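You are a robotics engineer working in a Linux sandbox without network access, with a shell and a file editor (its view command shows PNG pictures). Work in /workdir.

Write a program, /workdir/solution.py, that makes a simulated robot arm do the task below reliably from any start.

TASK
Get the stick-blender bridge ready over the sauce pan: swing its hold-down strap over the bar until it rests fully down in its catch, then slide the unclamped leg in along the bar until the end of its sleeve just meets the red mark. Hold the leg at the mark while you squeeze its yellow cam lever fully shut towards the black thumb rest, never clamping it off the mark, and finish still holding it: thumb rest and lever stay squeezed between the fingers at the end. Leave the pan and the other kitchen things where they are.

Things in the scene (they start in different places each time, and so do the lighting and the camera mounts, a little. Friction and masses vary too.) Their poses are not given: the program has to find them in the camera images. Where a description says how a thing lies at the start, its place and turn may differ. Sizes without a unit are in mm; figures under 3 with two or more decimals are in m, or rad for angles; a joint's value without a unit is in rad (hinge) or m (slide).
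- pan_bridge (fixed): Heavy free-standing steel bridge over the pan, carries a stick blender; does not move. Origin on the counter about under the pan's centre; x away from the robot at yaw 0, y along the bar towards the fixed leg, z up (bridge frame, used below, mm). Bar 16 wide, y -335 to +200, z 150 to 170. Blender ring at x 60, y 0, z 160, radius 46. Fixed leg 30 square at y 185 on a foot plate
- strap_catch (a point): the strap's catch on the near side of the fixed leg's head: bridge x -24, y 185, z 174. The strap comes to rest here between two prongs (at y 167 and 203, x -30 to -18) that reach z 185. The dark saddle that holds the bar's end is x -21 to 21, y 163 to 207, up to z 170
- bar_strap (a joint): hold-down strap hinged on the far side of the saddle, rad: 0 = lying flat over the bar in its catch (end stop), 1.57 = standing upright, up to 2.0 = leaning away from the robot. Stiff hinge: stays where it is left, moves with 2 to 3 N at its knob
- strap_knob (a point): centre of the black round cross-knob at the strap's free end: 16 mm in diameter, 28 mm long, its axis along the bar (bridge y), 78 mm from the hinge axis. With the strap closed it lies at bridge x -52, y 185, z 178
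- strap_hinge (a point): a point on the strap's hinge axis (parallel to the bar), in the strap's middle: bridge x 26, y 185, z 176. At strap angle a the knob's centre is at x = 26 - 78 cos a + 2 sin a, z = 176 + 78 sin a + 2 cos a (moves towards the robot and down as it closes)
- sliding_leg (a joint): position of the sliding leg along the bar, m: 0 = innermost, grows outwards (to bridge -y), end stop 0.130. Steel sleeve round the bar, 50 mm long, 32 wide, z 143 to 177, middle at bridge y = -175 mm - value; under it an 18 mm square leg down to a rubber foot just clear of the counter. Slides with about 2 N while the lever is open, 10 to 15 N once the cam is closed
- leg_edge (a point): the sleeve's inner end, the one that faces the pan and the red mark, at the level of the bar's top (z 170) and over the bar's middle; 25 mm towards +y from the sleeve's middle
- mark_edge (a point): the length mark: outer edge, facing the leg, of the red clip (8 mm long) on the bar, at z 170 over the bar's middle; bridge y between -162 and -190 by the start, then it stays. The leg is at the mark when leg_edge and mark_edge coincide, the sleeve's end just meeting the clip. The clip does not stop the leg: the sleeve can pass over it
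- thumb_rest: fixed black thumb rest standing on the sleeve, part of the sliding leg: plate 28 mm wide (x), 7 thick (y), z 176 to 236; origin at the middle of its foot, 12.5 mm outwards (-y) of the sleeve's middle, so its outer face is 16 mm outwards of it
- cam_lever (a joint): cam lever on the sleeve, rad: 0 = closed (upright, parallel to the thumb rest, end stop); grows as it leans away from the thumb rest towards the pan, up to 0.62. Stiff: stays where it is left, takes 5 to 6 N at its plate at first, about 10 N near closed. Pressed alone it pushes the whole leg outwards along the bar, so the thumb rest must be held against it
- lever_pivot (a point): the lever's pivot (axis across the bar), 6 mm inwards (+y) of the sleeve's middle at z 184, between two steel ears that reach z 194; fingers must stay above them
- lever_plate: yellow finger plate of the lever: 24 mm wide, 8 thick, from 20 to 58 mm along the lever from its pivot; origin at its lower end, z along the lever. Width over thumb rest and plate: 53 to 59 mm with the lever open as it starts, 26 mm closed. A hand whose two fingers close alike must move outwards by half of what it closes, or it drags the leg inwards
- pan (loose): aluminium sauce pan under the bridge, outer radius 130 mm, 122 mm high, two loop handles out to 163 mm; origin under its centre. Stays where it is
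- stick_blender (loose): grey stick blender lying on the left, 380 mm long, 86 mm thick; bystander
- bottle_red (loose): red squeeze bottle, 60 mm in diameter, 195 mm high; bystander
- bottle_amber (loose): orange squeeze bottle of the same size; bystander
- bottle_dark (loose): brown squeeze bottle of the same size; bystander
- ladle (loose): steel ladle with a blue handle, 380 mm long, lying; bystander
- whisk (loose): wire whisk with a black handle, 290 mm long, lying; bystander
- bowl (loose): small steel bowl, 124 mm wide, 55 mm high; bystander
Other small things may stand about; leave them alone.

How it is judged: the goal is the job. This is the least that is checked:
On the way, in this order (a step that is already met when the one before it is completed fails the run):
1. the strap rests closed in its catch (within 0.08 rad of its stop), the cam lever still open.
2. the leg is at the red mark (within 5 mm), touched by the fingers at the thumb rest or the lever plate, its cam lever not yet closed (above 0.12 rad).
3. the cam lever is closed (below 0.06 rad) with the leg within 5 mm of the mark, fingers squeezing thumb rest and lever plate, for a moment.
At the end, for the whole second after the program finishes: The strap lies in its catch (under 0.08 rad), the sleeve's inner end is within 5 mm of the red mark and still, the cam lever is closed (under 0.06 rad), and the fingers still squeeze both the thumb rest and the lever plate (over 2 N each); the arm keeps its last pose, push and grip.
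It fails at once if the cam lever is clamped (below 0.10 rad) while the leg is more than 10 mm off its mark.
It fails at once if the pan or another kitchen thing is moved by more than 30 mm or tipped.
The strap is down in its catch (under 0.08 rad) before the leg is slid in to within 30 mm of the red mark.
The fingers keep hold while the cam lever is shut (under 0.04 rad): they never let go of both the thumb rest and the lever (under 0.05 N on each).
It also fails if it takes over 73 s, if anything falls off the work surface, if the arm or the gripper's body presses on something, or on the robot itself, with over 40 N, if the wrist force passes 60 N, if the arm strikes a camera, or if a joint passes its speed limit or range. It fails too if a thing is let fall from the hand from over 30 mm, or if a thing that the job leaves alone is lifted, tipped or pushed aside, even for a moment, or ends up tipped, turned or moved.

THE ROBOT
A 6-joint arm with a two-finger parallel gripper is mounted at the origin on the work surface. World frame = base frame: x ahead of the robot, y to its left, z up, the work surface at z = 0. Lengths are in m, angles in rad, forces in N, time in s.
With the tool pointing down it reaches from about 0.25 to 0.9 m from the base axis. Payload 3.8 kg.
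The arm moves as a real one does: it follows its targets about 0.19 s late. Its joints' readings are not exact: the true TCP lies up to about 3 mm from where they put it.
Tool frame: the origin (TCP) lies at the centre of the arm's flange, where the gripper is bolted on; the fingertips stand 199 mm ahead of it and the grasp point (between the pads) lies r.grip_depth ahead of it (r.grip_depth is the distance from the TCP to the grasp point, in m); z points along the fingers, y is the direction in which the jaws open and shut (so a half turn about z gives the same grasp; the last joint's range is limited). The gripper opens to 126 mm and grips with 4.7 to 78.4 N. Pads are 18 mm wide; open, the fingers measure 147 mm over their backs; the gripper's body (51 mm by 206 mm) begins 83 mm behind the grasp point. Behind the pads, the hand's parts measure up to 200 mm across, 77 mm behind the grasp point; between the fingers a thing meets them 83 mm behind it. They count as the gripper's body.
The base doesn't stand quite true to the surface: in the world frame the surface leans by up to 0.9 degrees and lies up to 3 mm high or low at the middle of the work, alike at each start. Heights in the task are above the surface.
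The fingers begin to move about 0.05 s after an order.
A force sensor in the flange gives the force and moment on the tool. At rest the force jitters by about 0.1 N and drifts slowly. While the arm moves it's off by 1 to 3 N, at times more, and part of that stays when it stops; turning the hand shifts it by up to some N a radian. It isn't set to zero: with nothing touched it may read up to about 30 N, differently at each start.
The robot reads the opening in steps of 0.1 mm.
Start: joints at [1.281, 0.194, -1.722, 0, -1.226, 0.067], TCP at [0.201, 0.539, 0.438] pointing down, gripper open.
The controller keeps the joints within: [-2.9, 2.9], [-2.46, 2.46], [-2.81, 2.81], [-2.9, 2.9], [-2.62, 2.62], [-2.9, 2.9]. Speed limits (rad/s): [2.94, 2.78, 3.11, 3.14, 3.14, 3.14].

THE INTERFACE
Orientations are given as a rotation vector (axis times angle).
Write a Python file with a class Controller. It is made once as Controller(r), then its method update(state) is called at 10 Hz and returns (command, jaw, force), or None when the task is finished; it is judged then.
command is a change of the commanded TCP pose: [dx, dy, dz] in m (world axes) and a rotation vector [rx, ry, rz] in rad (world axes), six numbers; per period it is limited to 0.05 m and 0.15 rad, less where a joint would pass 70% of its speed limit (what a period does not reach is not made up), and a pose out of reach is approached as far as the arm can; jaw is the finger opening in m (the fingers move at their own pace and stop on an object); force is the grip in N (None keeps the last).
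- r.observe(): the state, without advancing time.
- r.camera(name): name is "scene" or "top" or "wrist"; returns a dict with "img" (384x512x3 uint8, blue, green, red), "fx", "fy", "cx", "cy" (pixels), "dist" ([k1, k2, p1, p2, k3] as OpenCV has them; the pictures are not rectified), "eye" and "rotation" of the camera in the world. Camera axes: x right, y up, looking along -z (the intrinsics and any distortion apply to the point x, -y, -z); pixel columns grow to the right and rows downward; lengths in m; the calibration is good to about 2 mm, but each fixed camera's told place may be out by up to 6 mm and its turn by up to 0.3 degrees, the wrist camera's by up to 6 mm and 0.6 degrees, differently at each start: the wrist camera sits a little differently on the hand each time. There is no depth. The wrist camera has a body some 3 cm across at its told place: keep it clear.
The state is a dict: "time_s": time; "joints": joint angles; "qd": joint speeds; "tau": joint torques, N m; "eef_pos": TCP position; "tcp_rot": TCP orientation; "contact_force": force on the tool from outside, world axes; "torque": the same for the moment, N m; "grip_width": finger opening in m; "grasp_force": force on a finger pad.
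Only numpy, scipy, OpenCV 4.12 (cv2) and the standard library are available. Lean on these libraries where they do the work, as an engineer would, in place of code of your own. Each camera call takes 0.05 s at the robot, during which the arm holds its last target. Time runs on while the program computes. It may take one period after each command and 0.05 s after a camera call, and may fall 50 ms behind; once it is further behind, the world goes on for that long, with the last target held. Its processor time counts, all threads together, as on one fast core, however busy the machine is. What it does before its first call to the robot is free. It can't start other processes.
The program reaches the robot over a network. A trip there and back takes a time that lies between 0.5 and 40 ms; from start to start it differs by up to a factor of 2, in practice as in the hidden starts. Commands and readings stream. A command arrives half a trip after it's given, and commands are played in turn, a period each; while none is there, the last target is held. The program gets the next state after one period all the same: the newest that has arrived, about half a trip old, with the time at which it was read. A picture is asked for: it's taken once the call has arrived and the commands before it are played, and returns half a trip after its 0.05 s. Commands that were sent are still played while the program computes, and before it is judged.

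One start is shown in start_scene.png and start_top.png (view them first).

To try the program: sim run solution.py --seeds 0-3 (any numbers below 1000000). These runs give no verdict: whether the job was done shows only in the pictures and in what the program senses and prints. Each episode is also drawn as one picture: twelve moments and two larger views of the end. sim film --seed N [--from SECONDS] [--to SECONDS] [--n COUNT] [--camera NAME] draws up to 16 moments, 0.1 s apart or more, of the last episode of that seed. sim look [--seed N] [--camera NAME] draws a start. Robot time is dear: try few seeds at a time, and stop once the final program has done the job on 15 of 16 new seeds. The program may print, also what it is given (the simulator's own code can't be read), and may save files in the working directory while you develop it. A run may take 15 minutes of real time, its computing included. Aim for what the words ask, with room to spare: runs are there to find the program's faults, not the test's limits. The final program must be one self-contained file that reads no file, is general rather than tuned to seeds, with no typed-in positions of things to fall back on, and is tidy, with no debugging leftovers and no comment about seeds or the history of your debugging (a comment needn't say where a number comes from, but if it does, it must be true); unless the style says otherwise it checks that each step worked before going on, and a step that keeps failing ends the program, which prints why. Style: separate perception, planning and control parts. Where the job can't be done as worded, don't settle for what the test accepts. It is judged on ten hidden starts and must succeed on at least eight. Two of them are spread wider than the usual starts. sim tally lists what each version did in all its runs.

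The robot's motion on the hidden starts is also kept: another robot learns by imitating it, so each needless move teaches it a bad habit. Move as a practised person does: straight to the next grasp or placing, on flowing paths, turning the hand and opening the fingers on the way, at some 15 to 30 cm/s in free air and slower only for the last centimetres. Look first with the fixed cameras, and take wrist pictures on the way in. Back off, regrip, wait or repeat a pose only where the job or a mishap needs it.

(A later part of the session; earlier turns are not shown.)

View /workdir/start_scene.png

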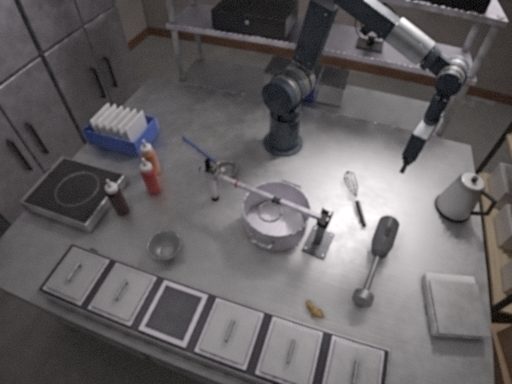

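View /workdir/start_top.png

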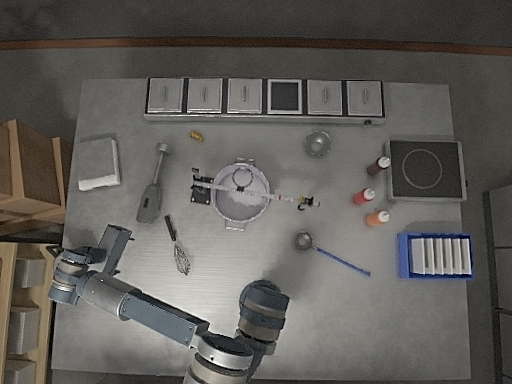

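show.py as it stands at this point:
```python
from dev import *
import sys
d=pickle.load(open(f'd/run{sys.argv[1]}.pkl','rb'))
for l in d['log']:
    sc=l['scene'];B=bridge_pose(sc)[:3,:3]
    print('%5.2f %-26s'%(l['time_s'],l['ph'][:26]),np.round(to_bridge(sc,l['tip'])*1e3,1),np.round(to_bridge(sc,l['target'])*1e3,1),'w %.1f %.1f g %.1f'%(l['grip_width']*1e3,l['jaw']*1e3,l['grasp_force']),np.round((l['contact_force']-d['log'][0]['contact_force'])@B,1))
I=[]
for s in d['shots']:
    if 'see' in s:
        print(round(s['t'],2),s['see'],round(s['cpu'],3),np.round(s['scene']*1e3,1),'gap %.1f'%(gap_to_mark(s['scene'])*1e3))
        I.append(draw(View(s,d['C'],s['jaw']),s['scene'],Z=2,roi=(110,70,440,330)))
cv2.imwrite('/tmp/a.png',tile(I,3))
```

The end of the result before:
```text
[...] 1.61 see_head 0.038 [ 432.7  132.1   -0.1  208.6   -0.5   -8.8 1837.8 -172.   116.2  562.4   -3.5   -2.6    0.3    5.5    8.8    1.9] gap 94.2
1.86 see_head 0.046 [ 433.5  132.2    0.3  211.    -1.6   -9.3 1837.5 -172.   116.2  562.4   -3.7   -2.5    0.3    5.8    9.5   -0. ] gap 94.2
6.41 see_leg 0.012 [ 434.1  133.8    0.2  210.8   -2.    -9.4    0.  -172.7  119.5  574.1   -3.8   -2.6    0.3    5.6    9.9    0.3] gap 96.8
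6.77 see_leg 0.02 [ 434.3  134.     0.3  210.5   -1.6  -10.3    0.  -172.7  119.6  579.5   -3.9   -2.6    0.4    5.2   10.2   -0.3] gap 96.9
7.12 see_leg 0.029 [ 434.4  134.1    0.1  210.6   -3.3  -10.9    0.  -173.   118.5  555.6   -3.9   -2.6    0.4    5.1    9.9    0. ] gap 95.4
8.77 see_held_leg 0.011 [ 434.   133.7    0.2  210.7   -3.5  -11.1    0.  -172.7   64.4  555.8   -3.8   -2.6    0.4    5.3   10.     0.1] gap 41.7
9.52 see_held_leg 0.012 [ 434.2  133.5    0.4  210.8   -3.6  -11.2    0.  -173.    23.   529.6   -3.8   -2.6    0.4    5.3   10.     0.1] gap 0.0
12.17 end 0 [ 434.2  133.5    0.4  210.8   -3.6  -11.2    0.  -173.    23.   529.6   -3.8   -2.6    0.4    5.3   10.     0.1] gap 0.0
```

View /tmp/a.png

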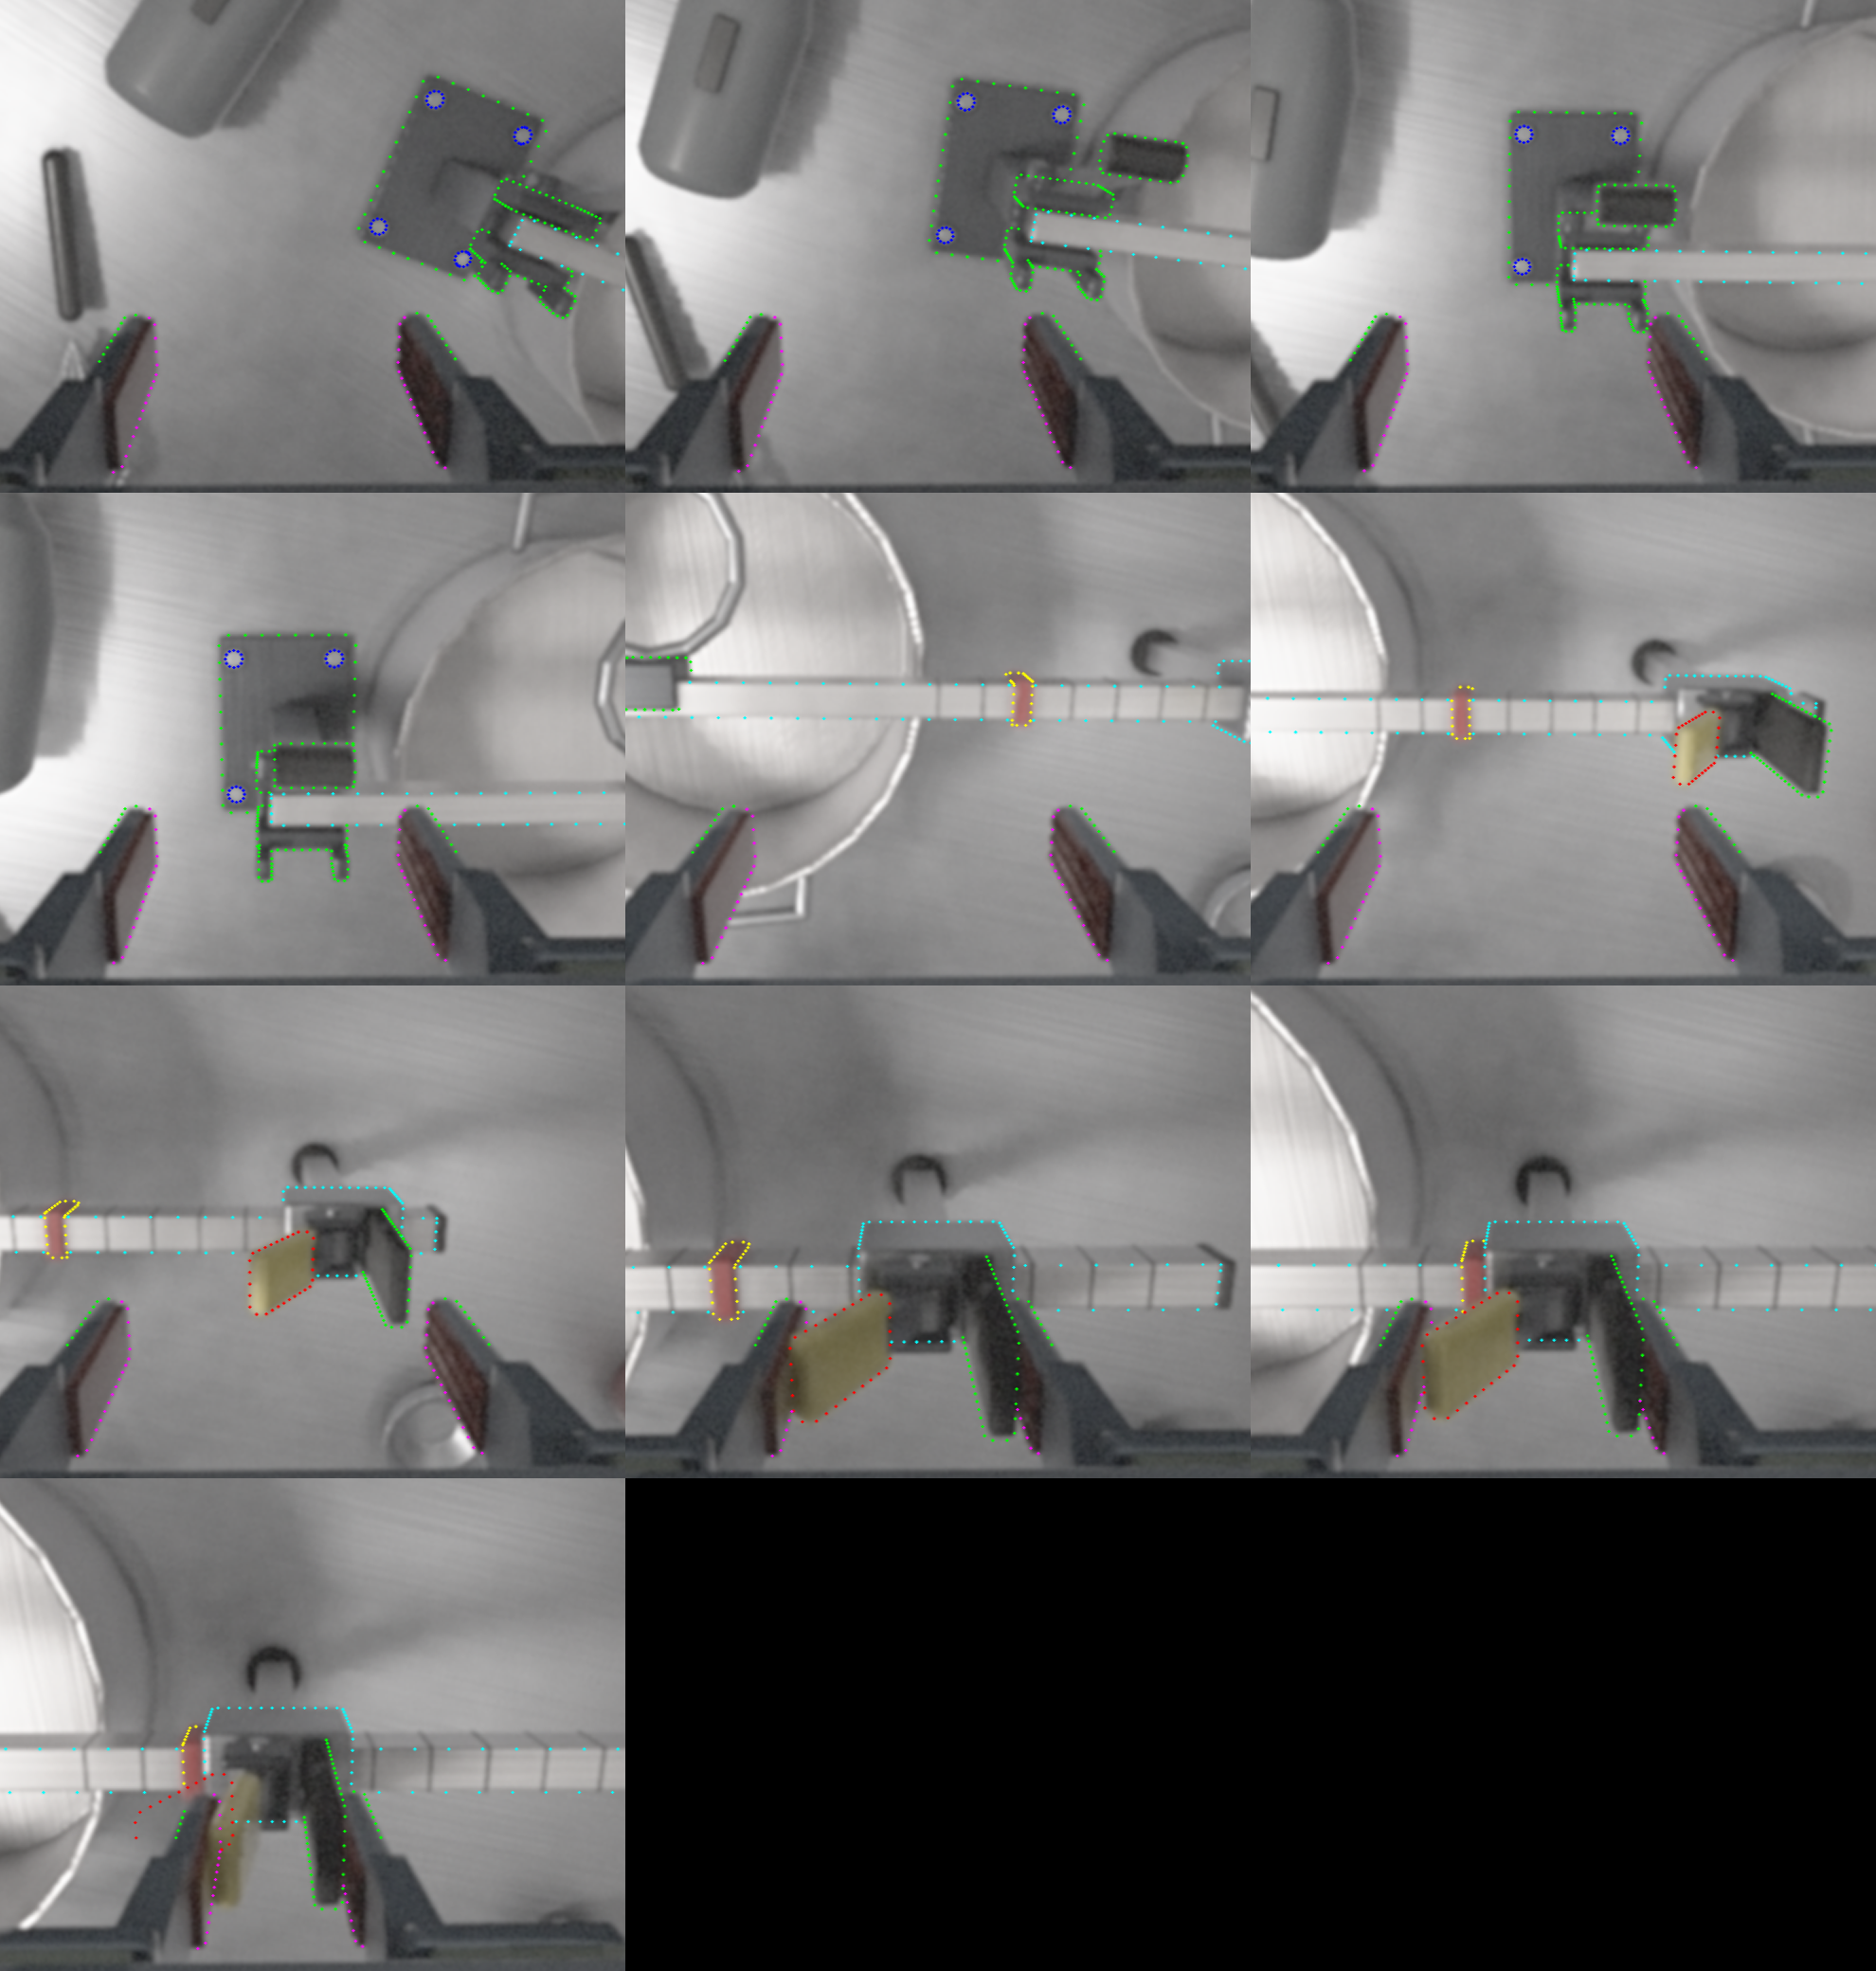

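```bash
cd /workdir; cat > exp.py <<'E'

class Controller(Controller):
    def run(self):
        self.find_bridge();arm=self.arm;start=arm.target
        arm.jaw=KNOB_OPENING
        yield from arm.follow(lambda: path_to_knob(self.scene, start)[:60], 0.28, turn=lambda: hand_turn(self.scene),
            watch=self.looking(self.tracker.see_head, (0.11, 0.06, 0.025,.005)))
        yield from self.take_leg()
        arm.jaw=.064
        yield from arm.wait(lambda:False,.2)
        yield from arm.move_to(mark_grasp(self.scene,.064)-.006*bridge_pose(self.scene)[:3,1],.12)
        B=bridge_pose(self.scene)[:3,:3]
        for k in range(12): yield arm.command(arm.target+B@[0,.001,0])
        yield from arm.wait(lambda:False,.6)
        self.look(self.tracker.see_held_leg)
        arm.jaw=.09
        for k in range(8): yield arm.command(arm.target+B@[0,-.001,.001])
        yield from arm.wait(lambda:False,1.)
E
cat solution.py exp.py wrap.py > logged.py; sim run logged.py --seeds 0; mv d/run0.pkl d/run0_b.pkl; mv d/r_8.254.pkl d/run0.pkl; python3 show.py 0 | tail -n +45
```

View /tmp/a.png

```text
seed 0: ran (12.37 s)
  peaks (forces smoothed over 0.04 s; joint_speed as a share of its limit): {'wrist_N': 9.98, 'joint_speed': 0.31}
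  printed:
    log 8.254
seed 0 drawn, picture: /workdir/pics/film_17_0.png
1 run
 4.87 take_leg/follow            [   0.6 -280.3  215.8] [   0.  -281.4  202.6] w 86.0 86.0 g 0.0 [ 2.5 -3.9 -0.2]
 4.97 take_leg/follow            [   0.5 -280.7  210.3] [  -0.  -281.4  202. ] w 86.0 86.0 g 0.0 [ 2.5 -3.2 -0.1]
 5.07 take_leg/wait              [   0.7 -281.   206.8] [  -0.  -281.4  202. ] w 86.0 54.0 g 0.0 [ 2.9 -3.8 -0.3]
 5.17 take_leg/wait              [   0.6 -281.1  204.7] [  -0.  -281.4  202. ] w 81.1 54.0 g 0.0 [ 1.8 -4.2  0.1]
 5.27 take_leg/wait              [   0.6 -281.2  203.9] [  -0.  -281.4  202. ] w 61.9 54.0 g 0.0 [ 2.6 -3.9  0.6]
 5.37 wait                       [   0.7 -281.4  203.7] [  -0.  -281.4  202. ] w 55.7 64.0 g 4.7 [ 2.2 -3.7  2.3]
 5.47 wait                       [   0.7 -281.4  203.7] [  -0.  -281.4  202. ] w 60.0 64.0 g 0.0 [ 2.8 -3.2  0.2]
 5.57 move_to/follow             [   0.7 -281.4  203.5] [   0.  -275.4  202. ] w 63.5 64.0 g 0.0 [ 2.5 -3.6  0.1]
 5.67 move_to/follow             [   0.4 -281.3  203.2] [  -0.  -263.4  202. ] w 63.9 64.0 g 0.0 [ 3.4 -3.7  0.6]
 5.77 move_to/follow             [  -0.9 -280.1  201.5] [  -0.  -251.4  202. ] w 64.0 64.0 g 0.0 [ 3.  -4.5  0.4]
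 5.87 move_to/follow             [  -1.5 -273.2  199.3] [   0.  -239.4  202. ] w 64.0 64.0 g 1.5 [ 2.9 -8.3  2.4]
 5.97 move_to/follow             [  -1.4 -261.6  199.6] [  -0.  -227.4  202. ] w 64.0 64.0 g 1.5 [ 3.1 -7.3 -2.1]
 6.07 move_to/follow             [  -1.  -248.6  200.9] [  -0.  -215.4  202. ] w 64.0 64.0 g 1.5 [ 2.4 -5.9 -3. ]
 6.17 move_to/follow             [  -0.3 -236.   202.2] [  -0.  -204.1  202. ] w 64.0 64.0 g 1.5 [ 1.7 -6.9 -2.3]
 6.27 move_to/follow             [   0.4 -223.9  202.8] [  -0.  -196.4  202. ] w 64.0 64.0 g 1.5 [ 0.3 -6.8 -3.1]
 6.37 move_to/follow             [   0.6 -212.3  203. ] [  -0.  -192.8  202. ] w 64.0 64.0 g 1.4 [ 1.2 -6.7 -3.1]
 6.47 move_to/follow             [   0.6 -202.8  203.1] [  -0.  -189.8  202. ] w 64.0 64.0 g 1.3 [ 0.6 -5.8 -2.5]
 6.57 move_to/follow             [   0.7 -196.3  203.2] [  -0.  -187.7  202. ] w 64.0 64.0 g 1.1 [ 0.7 -6.1 -2.9]
 6.67                            [   0.8 -192.3  203.2] [  -0.  -186.7  202. ] w 64.0 64.0 g 1.1 [ 2.1 -5.5 -2.3]
 6.77                            [   0.8 -189.7  203.2] [   0.  -185.7  202. ] w 64.0 64.0 g 1.1 [ 1.3 -5.7 -2.2]
 6.87                            [   0.8 -187.9  203.2] [   0.  -184.7  202. ] w 64.0 64.0 g 1.0 [ 1.6 -5.  -1.8]
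 6.97                            [   0.7 -186.7  203.2] [   0.  -183.7  202. ] w 64.0 64.0 g 1.0 [ 1.7 -5.6 -1.5]
 7.07                            [   0.7 -185.6  203.2] [   0.  -182.7  202. ] w 64.0 64.0 g 1.0 [ 1.9 -5.6 -1.7]
 7.17                            [   0.7 -184.5  203.2] [   0.  -181.7  202. ] w 64.0 64.0 g 1.0 [ 2.6 -5.2 -1. ]
 7.27                            [   0.7 -183.4  203.2] [   0.  -180.7  202. ] w 64.0 64.0 g 1.1 [ 2.8 -5.1 -1.9]
 7.37                            [   0.7 -182.7  203.2] [   0.  -179.7  202. ] w 65.2 64.0 g 4.7 [  3.6 -13.1  -3.8]
 7.47                            [   0.7 -181.8  203.2] [   0.  -178.7  202. ] w 66.9 64.0 g 4.7 [  3.5 -13.6  -3.8]
 7.57                            [   0.6 -180.9  203.2] [   0.  -177.7  202. ] w 68.8 64.0 g 4.7 [  3.3 -13.   -3.1]
 7.67                            [   0.6 -179.9  203.1] [   0.  -176.7  202. ] w 70.8 64.0 g 4.7 [  2.8 -12.8  -3.3]
 7.77                            [   0.5 -178.9  203.1] [   0.  -175.7  202. ] w 72.8 64.0 g 4.7 [  2.3 -12.8  -2.6]
 7.87 wait                       [   0.5 -177.9  203.1] [   0.  -175.7  202. ] w 74.8 64.0 g 4.8 [  1.7 -13.1  -1.7]
 7.97 wait                       [   0.5 -176.9  203.1] [   0.  -175.7  202. ] w 76.7 64.0 g 4.8 [  0.7 -13.3  -1.5]
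 8.07 wait                       [   0.4 -176.4  203.1] [   0.  -175.7  202. ] w 77.9 64.0 g 4.8 [  0.6 -13.   -1.2]
 8.17 wait                       [   0.4 -176.1  203.1] [   0.  -175.7  202. ] w 78.2 64.0 g 4.8 [  0.5 -13.1  -1.1]
 8.27 wait                       [   0.4 -176.1  203.1] [   0.  -175.7  202. ] w 78.3 64.0 g 4.8 [  0.5 -13.   -1. ]
 8.37 wait                       [   0.4 -176.1  203.1] [   0.  -175.7  202. ] w 78.4 64.0 g 4.8 [  0.4 -13.3  -1.1]
 8.47                            [   0.7 -175.8  202.7] [   0.2 -176.4  202.6] w 78.4 90.0 g 4.8 [  0.3 -13.2  -0.8]
 8.62                            [   0.8 -175.6  202.8] [   0.2 -177.4  203.6] w 83.3 90.0 g 0.0 [ 3.2 -4.  -0.3]
 8.72                            [   0.8 -175.5  202.9] [   0.2 -178.4  204.6] w 89.2 90.0 g 0.0 [ 2.9 -3.9 -0.2]
 8.82                            [   0.8 -175.5  203. ] [   0.2 -179.4  205.6] w 89.9 90.0 g 0.0 [ 2.7 -3.4 -0.6]
 8.92                            [   0.9 -175.5  203.2] [   0.3 -180.4  206.6] w 90.0 90.0 g 0.0 [ 2.7 -3.6 -0.2]
 9.02                            [   0.2 -175.6  203.6] [   0.3 -181.4  207.6] w 90.0 90.0 g 0.0 [ 2.1 -3.4 -0.4]
 9.12                            [   0.4 -177.1  205.3] [   0.3 -182.4  208.6] w 90.0 90.0 g 0.0 [ 2.2 -3.6 -0.4]
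 9.22                            [   1.  -179.2  207.3] [   0.3 -183.4  209.6] w 90.0 90.0 g 0.0 [ 2.3 -3.6 -0.3]
 9.32 wait                       [   1.  -180.9  208.7] [   0.3 -183.4  209.6] w 90.0 90.0 g 0.0 [ 2.9 -2.9 -0.3]
 9.42 wait                       [   0.9 -182.2  209.7] [   0.3 -183.4  209.6] w 90.0 90.0 g 0.0 [ 2.6 -4.1 -0.6]
 9.52 wait                       [   1.  -182.5  210.3] [   0.3 -183.4  209.6] w 90.0 90.0 g 0.0 [ 2.8 -3.3 -1. ]
 9.62 wait                       [   0.9 -182.7  210.5] [   0.3 -183.4  209.6] w 90.0 90.0 g 0.0 [ 2.8 -3.4 -0.7]
 9.72 wait                       [   0.8 -182.8  210.5] [   0.3 -183.4  209.6] w 90.0 90.0 g 0.0 [ 2.5 -3.5 -0.8]
 9.82 wait                       [   0.8 -182.8  210.6] [   0.3 -183.4  209.6] w 90.0 90.0 g 0.0 [ 2.7 -3.5 -0.8]
 9.92 wait                       [   0.9 -182.8  210.6] [   0.3 -183.4  209.6] w 90.0 90.0 g 0.0 [ 2.6 -3.5 -0.5]
10.02 wait                       [   0.9 -182.8  210.6] [   0.3 -183.4  209.6] w 90.0 90.0 g 0.0 [ 2.3 -3.7 -0.4]
10.12 wait                       [   0.9 -182.8  210.6] [   0.3 -183.4  209.6] w 90.0 90.0 g 0.0 [ 2.8 -3.8 -0.4]
10.22 wait                       [   0.9 -182.8  210.6] [   0.3 -183.4  209.6] w 90.0 90.0 g 0.0 [ 2.5 -3.7 -0.5]
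10.32                            [   0.9 -182.8  210.6] [   0.3 -183.4  209.6] w 90.0 90.0 g 0.0 [ 2.5 -3.8 -0.5]
10.42                            [   0.9 -182.8  210.6] [   0.3 -183.4  209.6] w 90.0 90.0 g 0.0 [ 2.5 -3.7 -0.3]
10.52                            [   0.9 -182.8  210.6] [   0.3 -183.4  209.6] w 90.0 90.0 g 0.0 [ 2.6 -3.5 -0.5]
10.62                            [   0.9 -182.8  210.6] [   0.3 -183.4  209.6] w 90.0 90.0 g 0.0 [ 2.6 -3.6 -0.4]
10.72                            [   0.9 -182.8  210.6] [   0.3 -183.4  209.6] w 90.0 90.0 g 0.0 [ 2.6 -3.6 -0.4]
10.82                            [   0.9 -182.8  210.6] [   0.3 -183.4  209.6] w 90.0 90.0 g 0.0 [ 2.6 -3.5 -0.5]
10.92                            [   0.9 -182.8  210.6] [   0.3 -183.4  209.6] w 90.0 90.0 g 0.0 [ 2.7 -3.6 -0.4]
11.02                            [   0.9 -182.8  210.6] [   0.3 -183.4  209.6] w 90.0 90.0 g 0.0 [ 2.6 -3.6 -0.5]
1.1 see_head 0.036 [ 430.6  132.7   -2.9  208.1    7.1   -1.9 1832.  -172.   116.2  562.4   -2.6   -3.     0.5    3.     3.7    2.1] gap 94.2
1.36 see_head 0.026 [ 431.4  132.7   -1.6  206.9    3.5   -5.1 1833.9 -172.   116.2  562.4   -3.    -2.8    0.5    4.5    5.9    1.1] gap 94.2
1.61 see_head 0.038 [ 432.2  132.6   -0.7  208.1    0.8   -7.6 1837.6 -172.   116.2  562.4   -3.2   -2.6    0.4    5.6    6.8    1.8] gap 94.2
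1.96 see_head 0.049 [ 433.   132.5   -0.1  210.1   -0.6   -8.9 1840.6 -172.   116.2  562.4   -3.4   -2.5    0.4    5.8    7.9    0.6] gap 94.2
3.71 see_leg 0.015 [ 434.1  134.1    0.5  209.3   -0.2  -10.3 1840.6 -172.4  121.   589.4   -3.6   -2.6    0.5    5.1    8.6    0.8] gap 98.7
4.07 see_leg 0.02 [ 434.2  134.4    0.1  210.    -0.7  -11.  1840.6 -172.6  118.6  556.3   -3.6   -2.6    0.4    5.2    8.6    0.5] gap 95.9
4.42 see_leg 0.032 [ 434.3  134.4    0.2  210.6   -1.4  -11.5 1840.6 -172.7  118.4  556.7   -3.6   -2.6    0.5    5.5    8.4    0.1] gap 95.7
8.47 see_held_leg 0.011 [ 434.3  134.     0.4  209.7   -2.1  -11.6 1840.6 -172.9   23.1  699.9   -3.6   -2.7    0.5    5.7    8.4   -0.1] gap 0.1
11.02 end 0 [ 434.3  134.     0.4  209.7   -2.1  -11.6 1840.6 -172.9   23.1  699.9   -3.6   -2.7    0.5    5.7    8.4   -0.1] gap 0.1
```

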